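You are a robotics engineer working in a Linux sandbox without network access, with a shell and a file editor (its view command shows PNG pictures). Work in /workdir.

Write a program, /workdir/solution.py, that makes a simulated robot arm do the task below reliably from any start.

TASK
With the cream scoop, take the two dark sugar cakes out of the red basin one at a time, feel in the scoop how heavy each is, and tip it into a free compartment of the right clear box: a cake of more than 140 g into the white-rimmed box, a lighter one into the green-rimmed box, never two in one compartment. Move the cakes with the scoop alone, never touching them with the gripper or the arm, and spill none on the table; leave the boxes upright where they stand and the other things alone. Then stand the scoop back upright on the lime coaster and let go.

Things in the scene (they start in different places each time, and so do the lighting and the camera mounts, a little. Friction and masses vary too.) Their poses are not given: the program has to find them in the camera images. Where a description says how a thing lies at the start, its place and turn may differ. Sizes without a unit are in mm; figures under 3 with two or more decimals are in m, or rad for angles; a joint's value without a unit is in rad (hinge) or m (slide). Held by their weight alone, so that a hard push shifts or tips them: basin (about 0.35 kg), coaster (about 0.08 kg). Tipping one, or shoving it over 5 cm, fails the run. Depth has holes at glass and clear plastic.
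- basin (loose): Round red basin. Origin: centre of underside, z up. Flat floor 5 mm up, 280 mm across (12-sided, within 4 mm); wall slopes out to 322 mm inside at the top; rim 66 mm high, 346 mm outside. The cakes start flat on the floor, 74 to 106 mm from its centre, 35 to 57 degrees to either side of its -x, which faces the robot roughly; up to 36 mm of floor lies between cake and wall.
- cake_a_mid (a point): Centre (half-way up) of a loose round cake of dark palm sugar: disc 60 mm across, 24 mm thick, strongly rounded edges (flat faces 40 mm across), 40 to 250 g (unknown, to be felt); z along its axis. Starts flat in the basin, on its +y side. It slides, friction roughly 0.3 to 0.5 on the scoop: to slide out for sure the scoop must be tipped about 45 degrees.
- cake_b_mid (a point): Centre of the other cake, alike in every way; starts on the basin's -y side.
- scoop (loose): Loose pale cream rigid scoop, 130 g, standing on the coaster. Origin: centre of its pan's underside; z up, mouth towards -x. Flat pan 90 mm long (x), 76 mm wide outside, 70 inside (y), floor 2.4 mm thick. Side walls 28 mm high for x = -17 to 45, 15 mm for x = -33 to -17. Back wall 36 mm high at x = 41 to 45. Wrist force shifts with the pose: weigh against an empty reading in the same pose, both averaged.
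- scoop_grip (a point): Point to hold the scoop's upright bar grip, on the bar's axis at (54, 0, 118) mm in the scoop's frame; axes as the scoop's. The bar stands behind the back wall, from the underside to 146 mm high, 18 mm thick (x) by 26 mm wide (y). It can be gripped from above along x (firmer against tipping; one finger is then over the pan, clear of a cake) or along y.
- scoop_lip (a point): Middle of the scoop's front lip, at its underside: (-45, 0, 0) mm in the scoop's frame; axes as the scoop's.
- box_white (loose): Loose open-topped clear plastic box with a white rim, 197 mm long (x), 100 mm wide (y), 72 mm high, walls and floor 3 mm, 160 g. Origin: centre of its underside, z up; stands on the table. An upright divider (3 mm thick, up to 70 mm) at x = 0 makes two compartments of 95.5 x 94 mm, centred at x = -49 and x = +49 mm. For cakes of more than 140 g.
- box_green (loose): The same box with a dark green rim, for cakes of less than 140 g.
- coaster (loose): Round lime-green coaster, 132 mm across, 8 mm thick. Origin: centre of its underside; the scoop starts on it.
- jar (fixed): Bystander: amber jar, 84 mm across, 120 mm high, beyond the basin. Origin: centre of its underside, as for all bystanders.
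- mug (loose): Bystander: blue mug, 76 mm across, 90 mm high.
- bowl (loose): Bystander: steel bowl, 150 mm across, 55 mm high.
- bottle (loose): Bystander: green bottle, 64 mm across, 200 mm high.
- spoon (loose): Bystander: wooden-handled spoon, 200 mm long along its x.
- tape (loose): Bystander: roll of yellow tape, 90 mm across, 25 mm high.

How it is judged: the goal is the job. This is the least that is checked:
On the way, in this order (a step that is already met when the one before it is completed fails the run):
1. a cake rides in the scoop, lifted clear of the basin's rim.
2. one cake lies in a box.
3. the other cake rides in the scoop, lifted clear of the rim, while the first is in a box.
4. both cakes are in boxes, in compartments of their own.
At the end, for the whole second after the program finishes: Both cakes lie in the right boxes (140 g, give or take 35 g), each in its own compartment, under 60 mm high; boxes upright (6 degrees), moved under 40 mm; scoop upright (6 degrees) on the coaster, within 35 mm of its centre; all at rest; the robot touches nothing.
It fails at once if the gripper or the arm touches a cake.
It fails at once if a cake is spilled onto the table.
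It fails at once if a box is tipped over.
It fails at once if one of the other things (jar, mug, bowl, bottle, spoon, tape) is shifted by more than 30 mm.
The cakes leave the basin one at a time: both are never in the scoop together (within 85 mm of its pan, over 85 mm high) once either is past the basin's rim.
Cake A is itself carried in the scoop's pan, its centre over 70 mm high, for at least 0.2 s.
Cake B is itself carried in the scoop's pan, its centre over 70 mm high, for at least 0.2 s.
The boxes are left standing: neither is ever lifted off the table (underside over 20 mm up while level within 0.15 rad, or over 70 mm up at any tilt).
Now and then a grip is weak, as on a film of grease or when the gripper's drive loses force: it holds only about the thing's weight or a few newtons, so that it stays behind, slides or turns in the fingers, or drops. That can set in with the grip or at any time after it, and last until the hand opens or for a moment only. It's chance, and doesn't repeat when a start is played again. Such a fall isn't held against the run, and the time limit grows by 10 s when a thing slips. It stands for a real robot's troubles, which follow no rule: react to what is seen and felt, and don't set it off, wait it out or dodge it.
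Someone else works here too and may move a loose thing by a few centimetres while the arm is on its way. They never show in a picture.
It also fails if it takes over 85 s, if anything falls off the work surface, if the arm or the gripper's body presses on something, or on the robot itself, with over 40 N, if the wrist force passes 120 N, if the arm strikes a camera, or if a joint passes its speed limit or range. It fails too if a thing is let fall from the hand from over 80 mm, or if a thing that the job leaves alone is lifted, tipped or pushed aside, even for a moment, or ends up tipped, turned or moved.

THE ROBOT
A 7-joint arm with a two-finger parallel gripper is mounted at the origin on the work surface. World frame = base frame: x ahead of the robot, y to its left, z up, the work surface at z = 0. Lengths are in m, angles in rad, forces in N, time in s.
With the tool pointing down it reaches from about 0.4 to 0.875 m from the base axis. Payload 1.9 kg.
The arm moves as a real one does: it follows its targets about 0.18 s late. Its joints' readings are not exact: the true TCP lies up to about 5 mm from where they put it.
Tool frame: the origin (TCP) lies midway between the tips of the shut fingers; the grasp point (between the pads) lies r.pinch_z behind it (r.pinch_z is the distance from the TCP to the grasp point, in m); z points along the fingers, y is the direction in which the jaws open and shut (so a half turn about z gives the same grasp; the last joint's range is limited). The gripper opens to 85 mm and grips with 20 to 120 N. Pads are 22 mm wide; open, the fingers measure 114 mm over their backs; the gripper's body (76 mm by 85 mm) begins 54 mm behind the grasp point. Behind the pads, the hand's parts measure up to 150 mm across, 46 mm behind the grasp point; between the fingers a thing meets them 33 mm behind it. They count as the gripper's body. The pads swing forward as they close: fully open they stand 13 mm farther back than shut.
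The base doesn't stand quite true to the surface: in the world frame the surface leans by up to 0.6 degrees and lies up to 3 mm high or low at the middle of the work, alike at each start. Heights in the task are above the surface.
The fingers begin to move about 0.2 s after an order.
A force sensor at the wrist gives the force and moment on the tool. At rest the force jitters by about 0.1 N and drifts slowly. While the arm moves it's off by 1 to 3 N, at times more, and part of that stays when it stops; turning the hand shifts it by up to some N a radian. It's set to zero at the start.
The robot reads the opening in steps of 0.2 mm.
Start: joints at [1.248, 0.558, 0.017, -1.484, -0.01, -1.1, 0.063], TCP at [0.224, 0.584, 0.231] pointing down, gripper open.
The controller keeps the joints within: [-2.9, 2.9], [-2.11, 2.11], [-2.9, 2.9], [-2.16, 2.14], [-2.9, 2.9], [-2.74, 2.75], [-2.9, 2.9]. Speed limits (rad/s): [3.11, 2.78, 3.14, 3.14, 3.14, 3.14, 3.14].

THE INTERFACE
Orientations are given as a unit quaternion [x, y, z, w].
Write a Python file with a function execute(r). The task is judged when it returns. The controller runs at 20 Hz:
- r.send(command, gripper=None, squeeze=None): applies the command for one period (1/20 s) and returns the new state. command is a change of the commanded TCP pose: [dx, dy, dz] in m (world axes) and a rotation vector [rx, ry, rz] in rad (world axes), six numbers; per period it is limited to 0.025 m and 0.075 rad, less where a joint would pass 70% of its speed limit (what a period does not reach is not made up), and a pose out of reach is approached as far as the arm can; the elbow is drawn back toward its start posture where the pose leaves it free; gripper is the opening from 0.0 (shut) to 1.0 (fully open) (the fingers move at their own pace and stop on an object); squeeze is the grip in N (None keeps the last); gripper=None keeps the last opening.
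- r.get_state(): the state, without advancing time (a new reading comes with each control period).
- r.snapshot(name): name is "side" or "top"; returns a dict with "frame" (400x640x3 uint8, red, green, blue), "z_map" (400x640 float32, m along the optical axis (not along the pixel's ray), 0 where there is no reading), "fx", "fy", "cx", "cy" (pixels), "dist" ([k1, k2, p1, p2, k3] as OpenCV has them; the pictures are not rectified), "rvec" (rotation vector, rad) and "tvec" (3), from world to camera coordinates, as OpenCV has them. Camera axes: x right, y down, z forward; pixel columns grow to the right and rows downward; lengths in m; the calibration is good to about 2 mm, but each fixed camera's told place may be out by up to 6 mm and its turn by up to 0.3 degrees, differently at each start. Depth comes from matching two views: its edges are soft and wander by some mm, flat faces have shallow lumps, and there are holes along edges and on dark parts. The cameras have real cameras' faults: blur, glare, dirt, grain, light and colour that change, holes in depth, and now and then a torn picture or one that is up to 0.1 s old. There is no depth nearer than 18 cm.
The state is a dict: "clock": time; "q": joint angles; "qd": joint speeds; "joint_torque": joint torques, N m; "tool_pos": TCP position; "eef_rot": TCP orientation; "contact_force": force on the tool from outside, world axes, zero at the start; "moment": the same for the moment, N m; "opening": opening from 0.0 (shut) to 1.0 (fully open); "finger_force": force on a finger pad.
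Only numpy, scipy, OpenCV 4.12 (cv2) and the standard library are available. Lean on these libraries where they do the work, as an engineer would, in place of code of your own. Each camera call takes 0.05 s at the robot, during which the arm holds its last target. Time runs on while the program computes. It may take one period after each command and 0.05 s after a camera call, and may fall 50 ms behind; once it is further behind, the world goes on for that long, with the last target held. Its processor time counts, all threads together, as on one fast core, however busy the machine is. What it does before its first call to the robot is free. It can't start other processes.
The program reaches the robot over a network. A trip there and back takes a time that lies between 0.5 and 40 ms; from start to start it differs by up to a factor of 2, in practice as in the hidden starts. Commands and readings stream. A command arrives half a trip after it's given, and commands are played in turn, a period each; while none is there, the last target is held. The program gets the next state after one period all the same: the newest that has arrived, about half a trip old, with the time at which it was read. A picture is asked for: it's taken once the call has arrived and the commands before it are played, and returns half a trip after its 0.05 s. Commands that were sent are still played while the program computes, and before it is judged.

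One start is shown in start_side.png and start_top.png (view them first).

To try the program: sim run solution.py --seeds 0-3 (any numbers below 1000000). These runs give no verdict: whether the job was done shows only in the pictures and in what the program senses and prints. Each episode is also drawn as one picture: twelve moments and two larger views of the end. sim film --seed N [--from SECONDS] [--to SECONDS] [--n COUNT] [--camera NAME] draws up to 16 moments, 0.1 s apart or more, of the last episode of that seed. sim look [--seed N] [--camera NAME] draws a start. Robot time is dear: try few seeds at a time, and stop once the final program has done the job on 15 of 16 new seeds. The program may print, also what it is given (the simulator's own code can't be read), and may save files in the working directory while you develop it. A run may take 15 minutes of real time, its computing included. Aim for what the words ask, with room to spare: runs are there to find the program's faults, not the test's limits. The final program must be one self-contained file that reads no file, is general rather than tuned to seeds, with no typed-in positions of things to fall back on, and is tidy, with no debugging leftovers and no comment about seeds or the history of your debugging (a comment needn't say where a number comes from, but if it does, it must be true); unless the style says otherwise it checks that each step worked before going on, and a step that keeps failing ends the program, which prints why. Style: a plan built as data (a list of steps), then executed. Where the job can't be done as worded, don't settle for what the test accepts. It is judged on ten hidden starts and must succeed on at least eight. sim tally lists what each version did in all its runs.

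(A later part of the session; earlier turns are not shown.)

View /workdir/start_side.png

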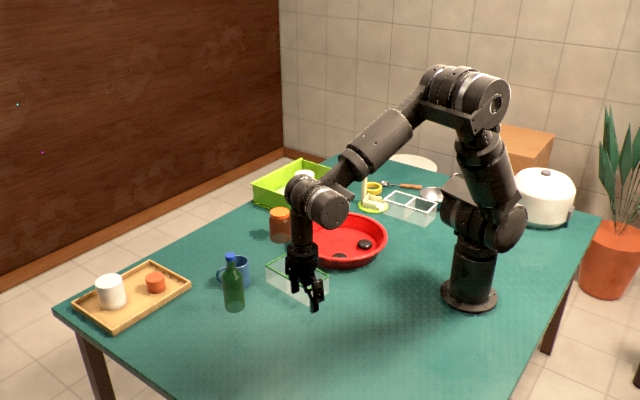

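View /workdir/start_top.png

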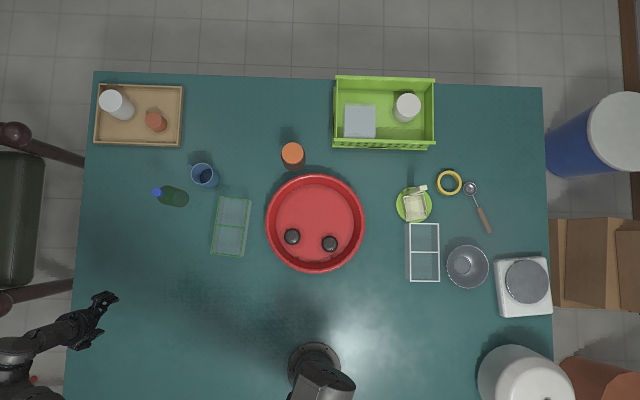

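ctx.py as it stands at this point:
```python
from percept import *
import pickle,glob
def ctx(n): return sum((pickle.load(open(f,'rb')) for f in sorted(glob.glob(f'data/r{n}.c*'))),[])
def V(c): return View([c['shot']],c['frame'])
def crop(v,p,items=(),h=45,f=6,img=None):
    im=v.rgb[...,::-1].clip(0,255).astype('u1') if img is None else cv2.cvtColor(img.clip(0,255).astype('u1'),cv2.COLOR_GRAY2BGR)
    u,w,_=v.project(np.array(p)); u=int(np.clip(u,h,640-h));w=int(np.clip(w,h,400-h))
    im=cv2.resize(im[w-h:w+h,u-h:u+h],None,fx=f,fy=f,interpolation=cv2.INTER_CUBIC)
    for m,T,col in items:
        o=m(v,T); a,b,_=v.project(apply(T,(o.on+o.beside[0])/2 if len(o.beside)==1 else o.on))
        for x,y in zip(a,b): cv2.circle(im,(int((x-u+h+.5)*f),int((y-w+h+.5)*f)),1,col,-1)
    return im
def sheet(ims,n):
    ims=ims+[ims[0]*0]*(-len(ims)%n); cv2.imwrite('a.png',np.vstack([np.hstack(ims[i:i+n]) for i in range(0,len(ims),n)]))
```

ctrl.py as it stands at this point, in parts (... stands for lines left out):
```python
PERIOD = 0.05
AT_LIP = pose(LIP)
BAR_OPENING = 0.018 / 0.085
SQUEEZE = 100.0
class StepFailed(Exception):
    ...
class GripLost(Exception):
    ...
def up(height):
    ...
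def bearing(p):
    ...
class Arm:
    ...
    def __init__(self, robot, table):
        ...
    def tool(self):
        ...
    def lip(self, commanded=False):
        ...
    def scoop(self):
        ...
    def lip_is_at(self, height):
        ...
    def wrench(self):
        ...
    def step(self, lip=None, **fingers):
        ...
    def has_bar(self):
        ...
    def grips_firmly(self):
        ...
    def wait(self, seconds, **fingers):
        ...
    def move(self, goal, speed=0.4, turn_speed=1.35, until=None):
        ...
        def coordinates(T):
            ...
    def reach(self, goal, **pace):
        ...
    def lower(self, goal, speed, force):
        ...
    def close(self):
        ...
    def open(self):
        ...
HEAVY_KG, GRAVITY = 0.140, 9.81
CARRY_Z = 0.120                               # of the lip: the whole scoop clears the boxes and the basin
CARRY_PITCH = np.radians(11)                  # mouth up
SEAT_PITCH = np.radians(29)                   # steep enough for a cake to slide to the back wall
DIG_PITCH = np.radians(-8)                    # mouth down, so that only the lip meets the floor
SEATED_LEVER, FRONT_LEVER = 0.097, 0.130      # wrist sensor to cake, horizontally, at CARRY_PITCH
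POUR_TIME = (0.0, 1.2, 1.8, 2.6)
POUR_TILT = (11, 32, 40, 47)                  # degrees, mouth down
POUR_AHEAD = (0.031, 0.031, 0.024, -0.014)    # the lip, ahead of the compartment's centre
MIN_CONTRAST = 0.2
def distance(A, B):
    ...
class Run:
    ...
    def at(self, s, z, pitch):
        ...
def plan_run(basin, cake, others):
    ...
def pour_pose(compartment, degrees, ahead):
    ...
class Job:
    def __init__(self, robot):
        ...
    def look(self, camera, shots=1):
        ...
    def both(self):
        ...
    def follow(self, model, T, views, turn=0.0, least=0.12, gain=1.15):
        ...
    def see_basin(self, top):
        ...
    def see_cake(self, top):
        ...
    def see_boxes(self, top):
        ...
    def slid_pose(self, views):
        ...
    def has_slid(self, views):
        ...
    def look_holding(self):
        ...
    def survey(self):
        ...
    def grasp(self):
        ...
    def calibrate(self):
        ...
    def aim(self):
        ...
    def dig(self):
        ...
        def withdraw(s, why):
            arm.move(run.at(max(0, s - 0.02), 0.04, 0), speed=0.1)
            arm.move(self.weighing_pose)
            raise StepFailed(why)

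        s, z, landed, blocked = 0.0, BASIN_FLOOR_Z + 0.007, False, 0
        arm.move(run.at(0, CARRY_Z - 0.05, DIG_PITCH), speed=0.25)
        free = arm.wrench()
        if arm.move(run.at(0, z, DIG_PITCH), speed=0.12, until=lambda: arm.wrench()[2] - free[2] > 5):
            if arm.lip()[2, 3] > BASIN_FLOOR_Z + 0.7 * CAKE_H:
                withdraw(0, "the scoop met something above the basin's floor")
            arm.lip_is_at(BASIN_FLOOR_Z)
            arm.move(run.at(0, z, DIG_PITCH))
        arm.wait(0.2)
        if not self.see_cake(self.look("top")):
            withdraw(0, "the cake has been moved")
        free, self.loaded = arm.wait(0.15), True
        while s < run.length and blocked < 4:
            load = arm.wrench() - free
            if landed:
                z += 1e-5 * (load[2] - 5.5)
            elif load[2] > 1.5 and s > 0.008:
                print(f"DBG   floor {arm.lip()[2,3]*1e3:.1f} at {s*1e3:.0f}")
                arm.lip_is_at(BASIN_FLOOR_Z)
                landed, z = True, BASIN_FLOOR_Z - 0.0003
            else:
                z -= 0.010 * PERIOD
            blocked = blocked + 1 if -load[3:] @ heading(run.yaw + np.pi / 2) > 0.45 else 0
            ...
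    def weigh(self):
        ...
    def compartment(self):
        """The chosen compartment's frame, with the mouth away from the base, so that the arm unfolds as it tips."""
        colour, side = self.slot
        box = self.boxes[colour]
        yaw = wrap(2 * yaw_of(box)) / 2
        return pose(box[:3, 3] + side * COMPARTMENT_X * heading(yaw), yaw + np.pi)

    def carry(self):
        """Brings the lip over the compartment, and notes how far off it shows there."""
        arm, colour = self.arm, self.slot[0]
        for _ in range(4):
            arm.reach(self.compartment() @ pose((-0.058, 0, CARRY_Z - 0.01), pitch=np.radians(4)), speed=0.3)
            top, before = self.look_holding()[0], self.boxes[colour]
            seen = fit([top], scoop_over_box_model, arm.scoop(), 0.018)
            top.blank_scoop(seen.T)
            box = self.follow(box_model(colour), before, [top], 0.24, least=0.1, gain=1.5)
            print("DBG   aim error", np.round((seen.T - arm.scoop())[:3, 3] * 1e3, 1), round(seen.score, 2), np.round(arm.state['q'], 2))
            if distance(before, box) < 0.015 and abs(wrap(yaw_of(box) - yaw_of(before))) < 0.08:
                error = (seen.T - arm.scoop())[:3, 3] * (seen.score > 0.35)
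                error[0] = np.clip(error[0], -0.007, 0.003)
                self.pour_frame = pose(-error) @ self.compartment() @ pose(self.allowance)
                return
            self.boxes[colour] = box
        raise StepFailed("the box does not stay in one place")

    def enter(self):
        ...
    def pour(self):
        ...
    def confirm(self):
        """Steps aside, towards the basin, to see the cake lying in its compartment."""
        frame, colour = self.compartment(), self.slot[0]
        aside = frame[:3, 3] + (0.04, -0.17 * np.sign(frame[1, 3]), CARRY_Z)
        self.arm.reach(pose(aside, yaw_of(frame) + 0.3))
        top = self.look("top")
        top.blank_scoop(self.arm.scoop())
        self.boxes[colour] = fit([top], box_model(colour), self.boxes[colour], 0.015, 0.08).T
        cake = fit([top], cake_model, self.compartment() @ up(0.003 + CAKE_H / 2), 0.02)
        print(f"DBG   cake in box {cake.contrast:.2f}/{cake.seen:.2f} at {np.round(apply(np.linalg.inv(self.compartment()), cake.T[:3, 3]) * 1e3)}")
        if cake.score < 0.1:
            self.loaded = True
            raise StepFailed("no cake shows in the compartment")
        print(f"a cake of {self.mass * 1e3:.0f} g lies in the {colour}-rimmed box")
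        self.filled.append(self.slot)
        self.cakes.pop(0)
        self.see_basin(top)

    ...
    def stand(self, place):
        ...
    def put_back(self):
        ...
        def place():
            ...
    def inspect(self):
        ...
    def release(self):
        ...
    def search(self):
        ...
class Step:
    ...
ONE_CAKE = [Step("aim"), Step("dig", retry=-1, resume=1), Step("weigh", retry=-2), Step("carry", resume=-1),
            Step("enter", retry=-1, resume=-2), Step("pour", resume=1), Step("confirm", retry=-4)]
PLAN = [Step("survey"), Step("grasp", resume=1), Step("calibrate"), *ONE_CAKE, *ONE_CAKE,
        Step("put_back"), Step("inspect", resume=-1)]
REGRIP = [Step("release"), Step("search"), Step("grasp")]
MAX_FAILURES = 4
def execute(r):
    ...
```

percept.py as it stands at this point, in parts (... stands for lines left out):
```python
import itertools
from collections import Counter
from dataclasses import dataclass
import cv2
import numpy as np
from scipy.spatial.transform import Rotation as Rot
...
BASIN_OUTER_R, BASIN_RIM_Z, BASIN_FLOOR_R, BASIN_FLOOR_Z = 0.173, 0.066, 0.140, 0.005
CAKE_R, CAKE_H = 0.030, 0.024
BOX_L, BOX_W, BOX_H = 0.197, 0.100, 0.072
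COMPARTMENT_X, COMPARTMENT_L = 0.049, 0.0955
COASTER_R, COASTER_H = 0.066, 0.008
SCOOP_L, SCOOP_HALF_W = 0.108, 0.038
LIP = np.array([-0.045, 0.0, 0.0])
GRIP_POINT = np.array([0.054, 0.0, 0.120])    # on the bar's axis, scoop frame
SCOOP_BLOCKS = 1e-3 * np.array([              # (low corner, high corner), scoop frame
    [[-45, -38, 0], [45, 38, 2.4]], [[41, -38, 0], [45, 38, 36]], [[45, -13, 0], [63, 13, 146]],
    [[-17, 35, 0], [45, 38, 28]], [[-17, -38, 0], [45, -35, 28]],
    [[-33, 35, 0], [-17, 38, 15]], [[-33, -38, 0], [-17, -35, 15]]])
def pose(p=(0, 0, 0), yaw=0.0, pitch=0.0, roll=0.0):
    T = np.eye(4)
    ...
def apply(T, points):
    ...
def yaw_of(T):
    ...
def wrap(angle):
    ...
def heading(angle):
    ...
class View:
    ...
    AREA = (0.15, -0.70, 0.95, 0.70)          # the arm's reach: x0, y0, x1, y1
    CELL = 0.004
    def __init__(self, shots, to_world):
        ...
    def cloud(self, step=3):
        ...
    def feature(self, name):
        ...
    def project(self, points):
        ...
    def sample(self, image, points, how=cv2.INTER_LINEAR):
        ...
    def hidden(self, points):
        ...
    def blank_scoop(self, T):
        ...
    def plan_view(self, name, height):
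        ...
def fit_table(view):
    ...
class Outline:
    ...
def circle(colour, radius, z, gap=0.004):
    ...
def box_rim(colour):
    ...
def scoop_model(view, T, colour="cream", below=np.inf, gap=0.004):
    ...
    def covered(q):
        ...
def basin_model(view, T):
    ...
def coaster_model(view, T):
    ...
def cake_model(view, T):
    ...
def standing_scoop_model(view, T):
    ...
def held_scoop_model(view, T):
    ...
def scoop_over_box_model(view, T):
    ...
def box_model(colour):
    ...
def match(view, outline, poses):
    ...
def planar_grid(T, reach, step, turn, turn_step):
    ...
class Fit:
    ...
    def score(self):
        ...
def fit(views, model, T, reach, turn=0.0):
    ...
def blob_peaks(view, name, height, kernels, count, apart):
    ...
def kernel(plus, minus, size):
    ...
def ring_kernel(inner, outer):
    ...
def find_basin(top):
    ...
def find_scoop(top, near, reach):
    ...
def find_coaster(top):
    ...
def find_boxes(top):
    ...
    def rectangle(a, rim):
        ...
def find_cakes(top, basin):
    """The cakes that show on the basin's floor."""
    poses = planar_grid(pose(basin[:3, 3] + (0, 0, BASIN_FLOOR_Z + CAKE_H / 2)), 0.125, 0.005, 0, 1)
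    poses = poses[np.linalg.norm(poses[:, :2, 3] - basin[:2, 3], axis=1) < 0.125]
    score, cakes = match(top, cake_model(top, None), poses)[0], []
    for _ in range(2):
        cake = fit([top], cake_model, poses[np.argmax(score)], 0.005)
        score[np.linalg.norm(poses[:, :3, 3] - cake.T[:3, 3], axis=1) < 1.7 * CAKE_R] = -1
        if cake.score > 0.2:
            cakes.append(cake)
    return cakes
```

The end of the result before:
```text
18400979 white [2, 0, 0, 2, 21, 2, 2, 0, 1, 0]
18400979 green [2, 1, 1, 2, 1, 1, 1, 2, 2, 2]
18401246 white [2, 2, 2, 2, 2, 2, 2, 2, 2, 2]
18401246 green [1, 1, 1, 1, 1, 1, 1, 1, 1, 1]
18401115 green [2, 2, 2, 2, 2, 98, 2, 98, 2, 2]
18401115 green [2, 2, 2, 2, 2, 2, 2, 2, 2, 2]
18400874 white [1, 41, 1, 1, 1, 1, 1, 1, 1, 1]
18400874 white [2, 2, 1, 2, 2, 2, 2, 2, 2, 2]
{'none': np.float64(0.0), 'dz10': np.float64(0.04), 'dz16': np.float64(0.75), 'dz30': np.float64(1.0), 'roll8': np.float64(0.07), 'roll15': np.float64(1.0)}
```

```bash
cd /workdir; python3 - <<'E'
def rep(a,b,n=1):
    global s
    assert s.count(a)==n,(a,s.count(a))
    s=s.replace(a,b)
def between(a,b,new):
    global s
    i=s.index(a);j=s.index(b,i); s=s[:i]+new+s[j:]
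s=open('ctrl.py').read()
between("    def carry(","    def pour(",'''    def look_at_boxes(self):
        """Moves the hand to midway between the boxes, where the arm hides neither of them."""
        middle = np.mean([box[1, 3] for box in self.boxes.values()])
        self.arm.reach(pose((self.basin[0, 3], middle + 0.06, CARRY_Z), np.radians(-130), CARRY_PITCH * self.loaded))
        top = self.look("top")
        self.see_boxes(top)
        return top

    def carry(self):
        """Brings the lip over the compartment, and allows for how far off it shows there."""
        arm, colour, certain = self.arm, self.slot[0], False
        for _ in range(3):
            arm.reach(self.compartment() @ pose((-0.058, 0, CARRY_Z - 0.01), pitch=np.radians(4)), speed=0.3)
            top, box = self.look_holding()[0], self.boxes[colour]
            seen = fit([top], scoop_over_box_model, arm.scoop(), 0.018)
            top.blank_scoop(seen.T)
            now = self.follow(box_model(colour), box, [top], 0.24, least=0.1, gain=1.5)
            print("DBG   aim error", np.round((seen.T - arm.scoop())[:3, 3] * 1e3, 1), round(seen.score, 2), np.round(arm.state['q'], 2))
            in_place = distance(box, now) < 0.01 and abs(wrap(yaw_of(now) - yaw_of(box))) < 0.06
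            if certain or in_place and fit([top], box_model(colour), now, 0.0).contrast > MIN_CONTRAST:
                error = (seen.T - arm.scoop())[:3, 3] * (seen.score > 0.35)
                error[0] = np.clip(error[0], -0.007, 0.003)
                self.pour_frame = pose(-error) @ self.compartment() @ pose(self.allowance)
                return
            self.look_at_boxes()
            certain = distance(box, self.boxes[colour]) < 0.005
        raise StepFailed("the box does not stay in one place")

    def enter(self):
        """Dips the lip below the rim, at a slope on which the cake still stays put."""
        arm, frame = self.arm, self.pour_frame
        hover, self.unpressed = arm.lip(commanded=True), arm.wait(0.1)
        load = lambda: arm.wrench() - self.unpressed
        touched = lambda: load()[2] > 5
        if (arm.move(frame @ pose((-POUR_AHEAD[0], 0, BOX_H + 0.011), pitch=np.radians(-3)), 0.08, until=touched)
                or arm.move(pour_pose(frame, POUR_TILT[0], POUR_AHEAD[0]), 0.028, until=touched)):
            self.allowance += (0, -0.006 * np.sign(load()[3:] @ frame[:3, 0]), 0)
            self.allowance[2] = max(self.allowance[2] + 0.002, arm.lip()[2, 3] - BOX_H)
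            arm.move(hover, speed=0.15)
            raise StepFailed("the lip met the box's rim")

''')
between('''        frame, colour = self.compartment(), self.slot[0]
        aside''',"        cake = fit([top], cake_model",'''        top, colour = self.look_at_boxes(), self.slot[0]
''')
rep("Steps aside, towards the basin, to see the cake lying in its compartment.","Checks that the cake lies in its compartment.")
rep("> 0.45 else 0","> 0.38 else 0")
open('ctrl.py','w').write(s)
import pickle,glob,numpy as np
for f in sorted(glob.glob('data/r*.log')):
    L,T=pickle.load(open(f,'rb')); r=np.array([float(t.split()[-1]) for t in T if t.startswith('TRC')])
    if len(r): print(f,r.max(),max(r[i:i+4].min() for i in range(len(r)-4)))
E
cat percept.py ctrl.py wrap.py > dev.py; sim run dev.py --seeds 12,14,15,16,17,18,19,20 > out.txt; grep -vE "follow|hold|floor|^    [0-9.]+ [a-z_]+$|basin':|data/" out.txt; awk '/follow/{split($3,a,"="); if(a[2]>9 && $2!="dark") print}' out.txt; sim tally | tail -2
```

```text
data/r18068982.log 0.47 0.19
data/r18069183.log 0.22 0.07
data/r18400874.log 0.43 0.19
data/r18400979.log 0.44 0.19
data/r18401115.log 0.15 0.08
data/r18401246.log 0.51 0.25
seed 12: ran (55.57 s, 3.78 s of it while the program computed)
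  peaks (forces smoothed over 0.04 s; joint_speed as a share of its limit): {'wrist_N': 15.04, 'joint_speed': 0.43}
  printed:
    calibrate: the scoop has slid in the fingers
    grasp: the scoop does not stay in one place
    grasp: the scoop does not stay in one place
    grasp: the scoop does not stay in one place
    grasp: the scoop does not stay in one place
    giving up, because 'grasp' keeps failing
seed 14: ran (68.16 s, 1.79 s of it while the program computed)
  peaks (forces smoothed over 0.04 s; joint_speed as a share of its limit): {'wrist_N': 16.89, 'joint_speed': 0.64}
  printed:
    grasp: the grip has gone weak
      cal err=[1.4 5.6] off=-5.6 top=0.75/0.73 side=0.23/1.00 [ 8.5 12. ]
      weigh force 104 g moment 87 g
      aim error [-3.5 -9.   0. ] 0.93 [ 0.98  0.64 -0.4  -1.52  0.22 -0.97  2.16]
      lift 0.0
      cake in box 0.85/1.00 at [-11. -10.  15.]
    a cake of 92 g lies in the green-rimmed box
      weigh force 226 g moment 216 g
      aim error [-3. -2.  0.] 0.89 [-0.27  0.58 -0.57 -1.68  0.45 -0.95  0.52]
      lift 2.6
      cake in box 0.82/1.00 at [-11.   1.  15.]
    a cake of 219 g lies in the white-rimmed box
      final 0.37/0.98 off 5
    the scoop stands on the coaster
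seed 15: stopped at 85.00 s: out of time (85.0 s, 4.03 s of it while the program computed)
  peaks (forces smoothed over 0.04 s; joint_speed as a share of its limit): {'wrist_N': 30.28, 'joint_speed': 0.68}
  printed:
      cal err=[28.2 18.9] off=-19.5 top=0.44/1.00 side=0.34/1.00 [13.  -4.5]
      blocked 4
      weigh force 10 g moment 2 g
    weigh: the scoop came up empty
      blocked 4
      weigh force 205 g moment 228 g
      aim error [-9.5 -4.   0. ] 0.38 [ 1.14  0.47 -0.44 -1.82  0.2  -0.83  2.11]
    enter: the lip met the box's rim
    carry: the scoop has slid in the fingers
    grasp: the scoop has left the fingers
      found 0.57/1.00 [ 0.497 -0.007  0.005] -22
    grasp: the scoop has left the fingers
      found 0.57/1.00 [ 0.496 -0.006  0.005] -23
seed 16: stopped at 85.00 s: out of time (85.0 s, 2.98 s of it while the program computed)
  peaks (forces smoothed over 0.04 s; joint_speed as a share of its limit): {'wrist_N': 34.92, 'joint_speed': 0.59}
  printed:
      cal err=[-8.5 -4.8] off=3.8 top=0.72/0.57 side=0.44/1.00 [-1.5  6. ]
      weigh force 195 g moment 189 g
    carry: the scoop has slid in the fingers
      weigh force 198 g moment 182 g
    carry: the scoop has slid in the fingers
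      weigh force 189 g moment 179 g
    carry: the scoop has slid in the fingers
      weigh force 196 g moment 170 g
seed 17: ran (82.93 s, 3.31 s of it while the program computed)
  peaks (forces smoothed over 0.04 s; joint_speed as a share of its limit): {'wrist_N': 10.13, 'joint_speed': 0.41}
  printed:
      cal err=[ 8.1 19.4] off=-19.1 top=0.64/0.83 side=0.91/1.00 [ -3.5 -18. ]
      weigh force 96 g moment 99 g
    carry: the scoop has slid in the fingers
      weigh force 93 g moment 108 g
    carry: the scoop has slid in the fingers
      weigh force 92 g moment 107 g
    carry: the scoop has slid in the fingers
      weigh force 84 g moment 109 g
    carry: the scoop has slid in the fingers
    giving up, because 'carry' keeps failing
seed 18: ran (72.73 s, 1.92 s of it while the program computed)
  peaks (forces smoothed over 0.04 s; joint_speed as a share of its limit): {'wrist_N': 35.45, 'joint_speed': 0.62}
  printed:
      cal err=[-3.3  1. ] off=-0.1 top=0.73/0.80 side=0.84/1.00 [ 5.5 -2. ]
    aim: the grip has gone weak
      weigh force 91 g moment 88 g
      aim error [ 3.5 -5.   0. ] 0.81 [ 0.88  0.69 -0.38 -1.45  0.23 -0.98  2.02]
      lift 0.0
      cake in box 0.90/1.00 at [-12.   5.  15.]
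    a cake of 89 g lies in the green-rimmed box
      weigh force 58 g moment 58 g
      aim error [ 3.5 -5.5  0. ] 0.8 [ 1.13  0.66 -0.6  -1.62  0.39 -0.93  1.98]
      lift 0.0
      cake in box 0.91/1.00 at [-13.  -4.  15.]
    a cake of 58 g lies in the green-rimmed box
      final 0.73/0.99 off 6
    the scoop stands on the coaster
seed 19: ran (67.75 s, 1.74 s of it while the program computed)
  peaks (forces smoothed over 0.04 s; joint_speed as a share of its limit): {'wrist_N': 17.5, 'joint_speed': 0.47}
  printed:
    grasp: the grip has gone weak
      cal err=[2.8 6.8] off=-4.3 top=0.73/0.40 side=0.48/1.00 [-4.5  4. ]
      weigh force 85 g moment 92 g
      aim error [ 0. -5.  0.] 0.59 [-0.25  0.53 -0.44 -1.71  0.34 -0.91  0.73]
      lift 0.0
      cake in box 0.88/1.00 at [-10.   4.  15.]
    a cake of 90 g lies in the green-rimmed box
      weigh force 50 g moment 51 g
      aim error [ 0.  -1.5  0. ] 0.71 [-0.2   0.5  -0.65 -1.84  0.47 -0.88  0.49]
      lift 0.0
      cake in box 0.88/1.00 at [-9. -5. 15.]
    a cake of 51 g lies in the green-rimmed box
      final 0.41/0.76 off 3
    the scoop stands on the coaster
seed 20: ran (63.85 s, 1.66 s of it while the program computed)
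  peaks (forces smoothed over 0.04 s; joint_speed as a share of its limit): {'wrist_N': 27.32, 'joint_speed': 0.63}
  printed:
      cal err=[-0.4 -2.5] off=2.5 top=0.85/0.59 side=0.89/1.00 [ 2.  -4.5]
      weigh force 88 g moment 90 g
      aim error [-1.5 -8.   0. ] 0.94 [ 0.97  0.66 -0.47 -1.52  0.28 -0.98  1.99]
      lift 0.0
      cake in box 0.84/1.00 at [-11.   4.  15.]
    a cake of 90 g lies in the green-rimmed box
      weigh force 132 g moment 141 g
      aim error [-0.5 -8.   0. ] 0.95 [ 1.26  0.64 -0.71 -1.68  0.44 -0.93  1.95]
      lift 0.6
      cake in box 0.87/1.00 at [-11.  -2.  15.]
    a cake of 138 g lies in the green-rimmed box
      final 0.73/0.88 off 4
    the scoop stands on the coaster
seed 12 drawn, picture: /workdir/pics/film_57_12.png
seed 14 drawn, picture: /workdir/pics/film_57_14.png
seed 15 drawn, picture: /workdir/pics/film_57_15.png
seed 16 drawn, picture: /workdir/pics/film_57_16.png
seed 17 drawn, picture: /workdir/pics/film_57_17.png
seed 18 drawn, picture: /workdir/pics/film_57_18.png
seed 19 drawn, picture: /workdir/pics/film_57_19.png
seed 20 drawn, picture: /workdir/pics/film_57_20.png
8 run
      follow cream d=63.4 dyaw=11.2 c=0.31 seen=1.00 stay=0.19/0.84
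      follow pale d=62.7 dyaw=-11.2 c=0.59 seen=0.97 stay=0.03/1.00
      follow cream d=59.7 dyaw=14.1 c=0.30 seen=1.00 stay=0.16/0.83
      follow pale d=60.8 dyaw=-14.2 c=0.63 seen=0.98 stay=0.02/1.00
      follow cream d=60.1 dyaw=13.4 c=0.31 seen=1.00 stay=0.18/0.85
      follow pale d=59.3 dyaw=-12.8 c=0.59 seen=1.00 stay=0.03/1.00
      follow cream d=59.3 dyaw=12.9 c=0.32 seen=1.00 stay=0.20/0.82
      follow pale d=59.3 dyaw=-13.4 c=0.60 seen=1.00 stay=0.03/1.00
      follow cream d=59.0 dyaw=13.9 c=0.31 seen=1.00 stay=0.19/0.83
      follow pale d=58.6 dyaw=-13.8 c=0.60 seen=1.00 stay=0.03/1.00
      follow cream d=61.9 dyaw=11.2 c=0.31 seen=1.00 stay=0.17/0.81
      follow pale d=62.3 dyaw=-11.6 c=0.63 seen=0.97 stay=0.03/1.00
      follow cream d=63.8 dyaw=12.0 c=0.31 seen=1.00 stay=0.18/0.83
      follow pale d=64.2 dyaw=-12.4 c=0.62 seen=0.96 stay=0.02/1.00
      follow cream d=59.4 dyaw=14.2 c=0.31 seen=1.00 stay=0.16/0.82
      follow pale d=58.6 dyaw=-13.8 c=0.61 seen=1.00 stay=0.02/1.00
      follow cream d=63.1 dyaw=12.9 c=0.32 seen=1.00 stay=0.20/0.82
      follow pale d=63.5 dyaw=-13.8 c=0.62 seen=0.94 stay=0.04/1.00
      follow cream d=60.2 dyaw=13.3 c=0.31 seen=1.00 stay=0.18/0.82
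      follow pale d=59.9 dyaw=-12.0 c=0.60 seen=1.00 stay=0.03/1.00
      follow cream d=63.5 dyaw=12.0 c=0.31 seen=1.00 stay=0.18/0.82
      follow pale d=63.8 dyaw=-13.3 c=0.61 seen=0.98 stay=0.03/1.00
      follow cream d=59.1 dyaw=14.1 c=0.31 seen=1.00 stay=0.16/0.81
      follow cream d=59.7 dyaw=7.1 c=0.44 seen=0.50 stay=0.23/0.68
      follow cream d=60.9 dyaw=13.3 c=0.37 seen=0.59 stay=0.23/0.71
      follow white d=15.1 dyaw=1.6 c=0.34 seen=0.15 stay=-0.08/0.19
      follow red d=9.2 dyaw=0.0 c=0.72 seen=0.77 stay=0.32/0.77
      follow white d=9.1 dyaw=0.0 c=0.88 seen=1.00 stay=-0.05/1.00
      follow cream d=10.5 dyaw=-11.1 c=0.44 seen=0.65 stay=0.32/0.60
      follow red d=25.8 dyaw=0.0 c=0.75 seen=0.56 stay=0.14/0.56
      follow red d=15.6 dyaw=0.0 c=0.76 seen=0.58 stay=0.32/0.58
      follow pale d=57.3 dyaw=-8.5 c=0.91 seen=0.22 stay=0.23/0.50
      follow cream d=61.0 dyaw=-2.4 c=0.34 seen=0.77 stay=0.13/0.50
      follow pale d=9.3 dyaw=-8.7 c=0.76 seen=0.72 stay=0.44/0.52
      follow cream d=15.5 dyaw=6.8 c=0.59 seen=0.50 stay=0.06/0.50
      follow pale d=59.9 dyaw=-4.9 c=0.54 seen=0.68 stay=0.07/0.25
      follow cream d=34.2 dyaw=-13.5 c=0.25 seen=0.60 stay=-0.05/0.50
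      follow pale d=23.3 dyaw=-14.2 c=0.75 seen=0.46 stay=0.18/0.50
      follow cream d=58.8 dyaw=-10.7 c=0.39 seen=0.65 stay=0.01/0.50
      follow pale d=56.2 dyaw=6.0 c=0.79 seen=1.00 stay=-0.09/0.68
      follow cream d=13.7 dyaw=-6.8 c=0.51 seen=0.50 stay=0.18/0.50
      follow pale d=55.7 dyaw=-25.3 c=0.59 seen=0.89 stay=0.05/0.25
      follow cream d=64.0 dyaw=-8.0 c=0.35 seen=0.69 stay=0.04/0.50
      follow pale d=26.7 dyaw=-5.4 c=0.74 seen=0.75 stay=-0.03/0.66
      follow cream d=16.2 dyaw=-5.8 c=0.52 seen=0.50 stay=0.13/0.50
      follow pale d=14.5 dyaw=9.2 c=0.80 seen=0.72 stay=-0.03/0.57
      follow cream d=14.5 dyaw=-9.2 c=0.51 seen=0.50 stay=0.19/0.50
      follow pale d=15.2 dyaw=-0.7 c=0.79 seen=0.33 stay=0.22/0.14
      follow cream d=9.6 dyaw=-2.1 c=0.70 seen=0.61 stay=0.02/0.64
      follow pale d=14.1 dyaw=-18.8 c=0.96 seen=0.14 stay=0.14/0.18
      follow cream d=16.3 dyaw=-9.5 c=0.60 seen=0.71 stay=-0.09/0.60
      follow pale d=67.7 dyaw=7.8 c=0.26 seen=0.35 stay=0.14/0.18
      follow cream d=19.6 dyaw=-23.9 c=0.70 seen=0.76 stay=-0.07/0.63
      follow cream d=28.7 dyaw=-10.9 c=0.65 seen=0.60 stay=-0.07/0.56
      follow pale d=22.5 dyaw=0.0 c=0.97 seen=1.00 stay=-0.00/1.00
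      follow cream d=13.1 dyaw=0.3 c=0.76 seen=0.62 stay=0.06/0.60
      follow pale d=27.9 dyaw=-10.4 c=0.88 seen=0.96 stay=-0.01/1.00
      follow cream d=17.8 dyaw=-0.5 c=0.73 seen=0.63 stay=0.12/0.60
      follow pale d=20.2 dyaw=0.5 c=0.97 seen=1.00 stay=-0.00/1.00
      follow cream d=12.7 dyaw=0.9 c=0.76 seen=0.61 stay=0.08/0.60
      follow pale d=28.9 dyaw=-10.9 c=0.85 seen=0.92 stay=0.03/1.00
      follow cream d=17.1 dyaw=1.7 c=0.73 seen=0.63 stay=0.18/0.60
      follow pale d=19.6 dyaw=-2.1 c=0.96 seen=1.00 stay=-0.02/1.00
      follow cream d=12.5 dyaw=2.2 c=0.77 seen=0.61 stay=0.08/0.60
      follow cream d=9.3 dyaw=19.4 c=0.48 seen=0.52 stay=0.47/0.50
      follow green d=23.0 dyaw=-0.5 c=0.74 seen=0.10 stay=0.86/0.08
version 12, dev.py: 8 runs, on seeds 12,14-20; peak wrist force 36 N, highest fall 16 mm, largest shift of a thing to be left alone 42 mm
The program as it stands hasn't run.
```

```bash
cd /workdir; for s in 12 15 16 17; do awk -v s="seed $s:" 'index($0,s)==1{p=1;n=0} p&&n++<60{print} ' out.txt | grep -E "seed|data|hold|cream|pale|cal |:" | grep -v basin | head -16; done; python3 - <<'E'
from ctx import *
import re
o=open('out.txt').read(); ims=[]
for s in (12,15,16,17):
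    n=re.search(r'seed %d:.*?data/r(\d+)'%s,o,re.S).group(1); C=ctx(n); S0=C[2]['stand']
    side=[c for c in C if c['cam']=='side']
    pick=[side[0]]+[next(c for c in side if k in c['step']) for k in ('grasp','calibrate')]+[c for c in side if 'carry' in c['step']][:1]
    for c in pick:
        T=S0 if c is pick[0] or c is pick[1] else c['scoop']
        ims.append(crop(V(c),T[:3,3]+(0,0,.04),[(scoop_model,T,(255,0,255))],h=37,f=6))
    ims+=[ims[0]*0]*(-len(ims)%4)
sheet(ims,4)
E
```

View /workdir/a.png

```text
seed 12: ran (55.57 s, 3.78 s of it while the program computed)
  peaks (forces smoothed over 0.04 s; joint_speed as a share of its limit): {'wrist_N': 15.04, 'joint_speed': 0.43}
  printed:
    data/r18701433
      follow pale d=0.0 dyaw=0.0 c=0.71 seen=1.00 stay=0.71/1.00
      follow cream d=7.4 dyaw=-13.9 c=0.49 seen=0.66 stay=0.42/0.60
      hold [  4.   0. -20.] roll=0 score=0.67 firm=0.32
      hold [  4.   0. -20.] roll=0 score=0.64 firm=0.29
    calibrate: the scoop has slid in the fingers
      hold [ 0.  0. -4.] roll=0 score=0.62 firm=0.62
      hold [  4.  -8. -24.] roll=6 score=0.82 firm=0.38
      hold [  0.  -8. -20.] roll=6 score=0.77 firm=0.29
      follow pale d=8.0 dyaw=2.4 c=0.62 seen=1.00 stay=0.40/1.00
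      follow cream d=63.4 dyaw=11.2 c=0.31 seen=1.00 stay=0.19/0.84
      follow pale d=62.7 dyaw=-11.2 c=0.59 seen=0.97 stay=0.03/1.00
      follow cream d=59.7 dyaw=14.1 c=0.30 seen=1.00 stay=0.16/0.83
seed 15: stopped at 85.00 s: out of time (85.0 s, 4.03 s of it while the program computed)
  peaks (forces smoothed over 0.04 s; joint_speed as a share of its limit): {'wrist_N': 30.28, 'joint_speed': 0.68}
  printed:
    data/r18701448
      follow pale d=0.5 dyaw=-0.5 c=0.45 seen=1.00 stay=0.44/1.00
      follow cream d=10.5 dyaw=-11.1 c=0.44 seen=0.65 stay=0.32/0.60
      hold [  4.   0. -16.] roll=3 score=0.53 firm=0.35
      hold [  0.   0. -12.] roll=3 score=0.50 firm=0.33
      cal err=[28.2 18.9] off=-19.5 top=0.44/1.00 side=0.34/1.00 [13.  -4.5]
      hold [-4. -8. -8.] roll=3 score=0.55 firm=0.49
      hold [-4.  0. -8.] roll=0 score=0.45 firm=0.34
    weigh: the scoop came up empty
      hold [ -4.  -8. -12.] roll=3 score=0.51 firm=0.41
      hold [ -4.   4. -12.] roll=-3 score=0.56 firm=0.47
      hold [-4.  0. -8.] roll=0 score=0.42 firm=0.35
      hold [ 4.  8. 12.] roll=24 score=0.71 firm=0.53
seed 16: stopped at 85.00 s: out of time (85.0 s, 2.98 s of it while the program computed)
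  peaks (forces smoothed over 0.04 s; joint_speed as a share of its limit): {'wrist_N': 34.92, 'joint_speed': 0.59}
  printed:
    data/r18701377
      follow pale d=0.5 dyaw=0.9 c=0.69 seen=1.00 stay=0.69/1.00
      follow cream d=6.1 dyaw=-0.1 c=0.46 seen=0.56 stay=0.42/0.57
      hold [ 4. -8. -4.] roll=3 score=0.84 firm=0.84
      cal err=[-8.5 -4.8] off=3.8 top=0.72/0.57 side=0.44/1.00 [-1.5  6. ]
      hold [-4.  4.  4.] roll=-3 score=0.87 firm=0.87
      hold [ 0. -4.  4.] roll=0 score=0.74 firm=0.74
      hold [  0.   8. -44.] roll=3 score=0.57 firm=0.39
      hold [  4.   8. -40.] roll=-18 score=0.51 firm=0.31
    carry: the scoop has slid in the fingers
      hold [-4.  8. -4.] roll=18 score=0.54 firm=0.45
      follow pale d=15.2 dyaw=-0.7 c=0.79 seen=0.33 stay=0.22/0.14
      follow cream d=9.6 dyaw=-2.1 c=0.70 seen=0.61 stay=0.02/0.64
seed 17: ran (82.93 s, 3.31 s of it while the program computed)
  peaks (forces smoothed over 0.04 s; joint_speed as a share of its limit): {'wrist_N': 10.13, 'joint_speed': 0.41}
  printed:
    data/r18782651
      follow pale d=0.0 dyaw=0.0 c=0.93 seen=1.00 stay=0.93/1.00
      follow cream d=0.5 dyaw=2.4 c=0.63 seen=0.60 stay=0.62/0.59
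      hold [-4. -8.  0.] roll=-3 score=1.33 firm=1.33
      cal err=[ 8.1 19.4] off=-19.1 top=0.64/0.83 side=0.91/1.00 [ -3.5 -18. ]
      hold [ 4.  8. -4.] roll=-3 score=1.08 firm=1.08
      hold [ 4.  8. -8.] roll=-3 score=1.03 firm=1.00
      hold [  4.   8. -12.] roll=12 score=1.07 firm=0.77
      hold [ 4.  8. -8.] roll=9 score=1.08 firm=0.79
    carry: the scoop has slid in the fingers
      hold [4. 4. 0.] roll=0 score=1.33 firm=1.33
      follow cream d=28.7 dyaw=-10.9 c=0.65 seen=0.60 stay=-0.07/0.56
      follow pale d=22.5 dyaw=0.0 c=0.97 seen=1.00 stay=-0.00/1.00
```

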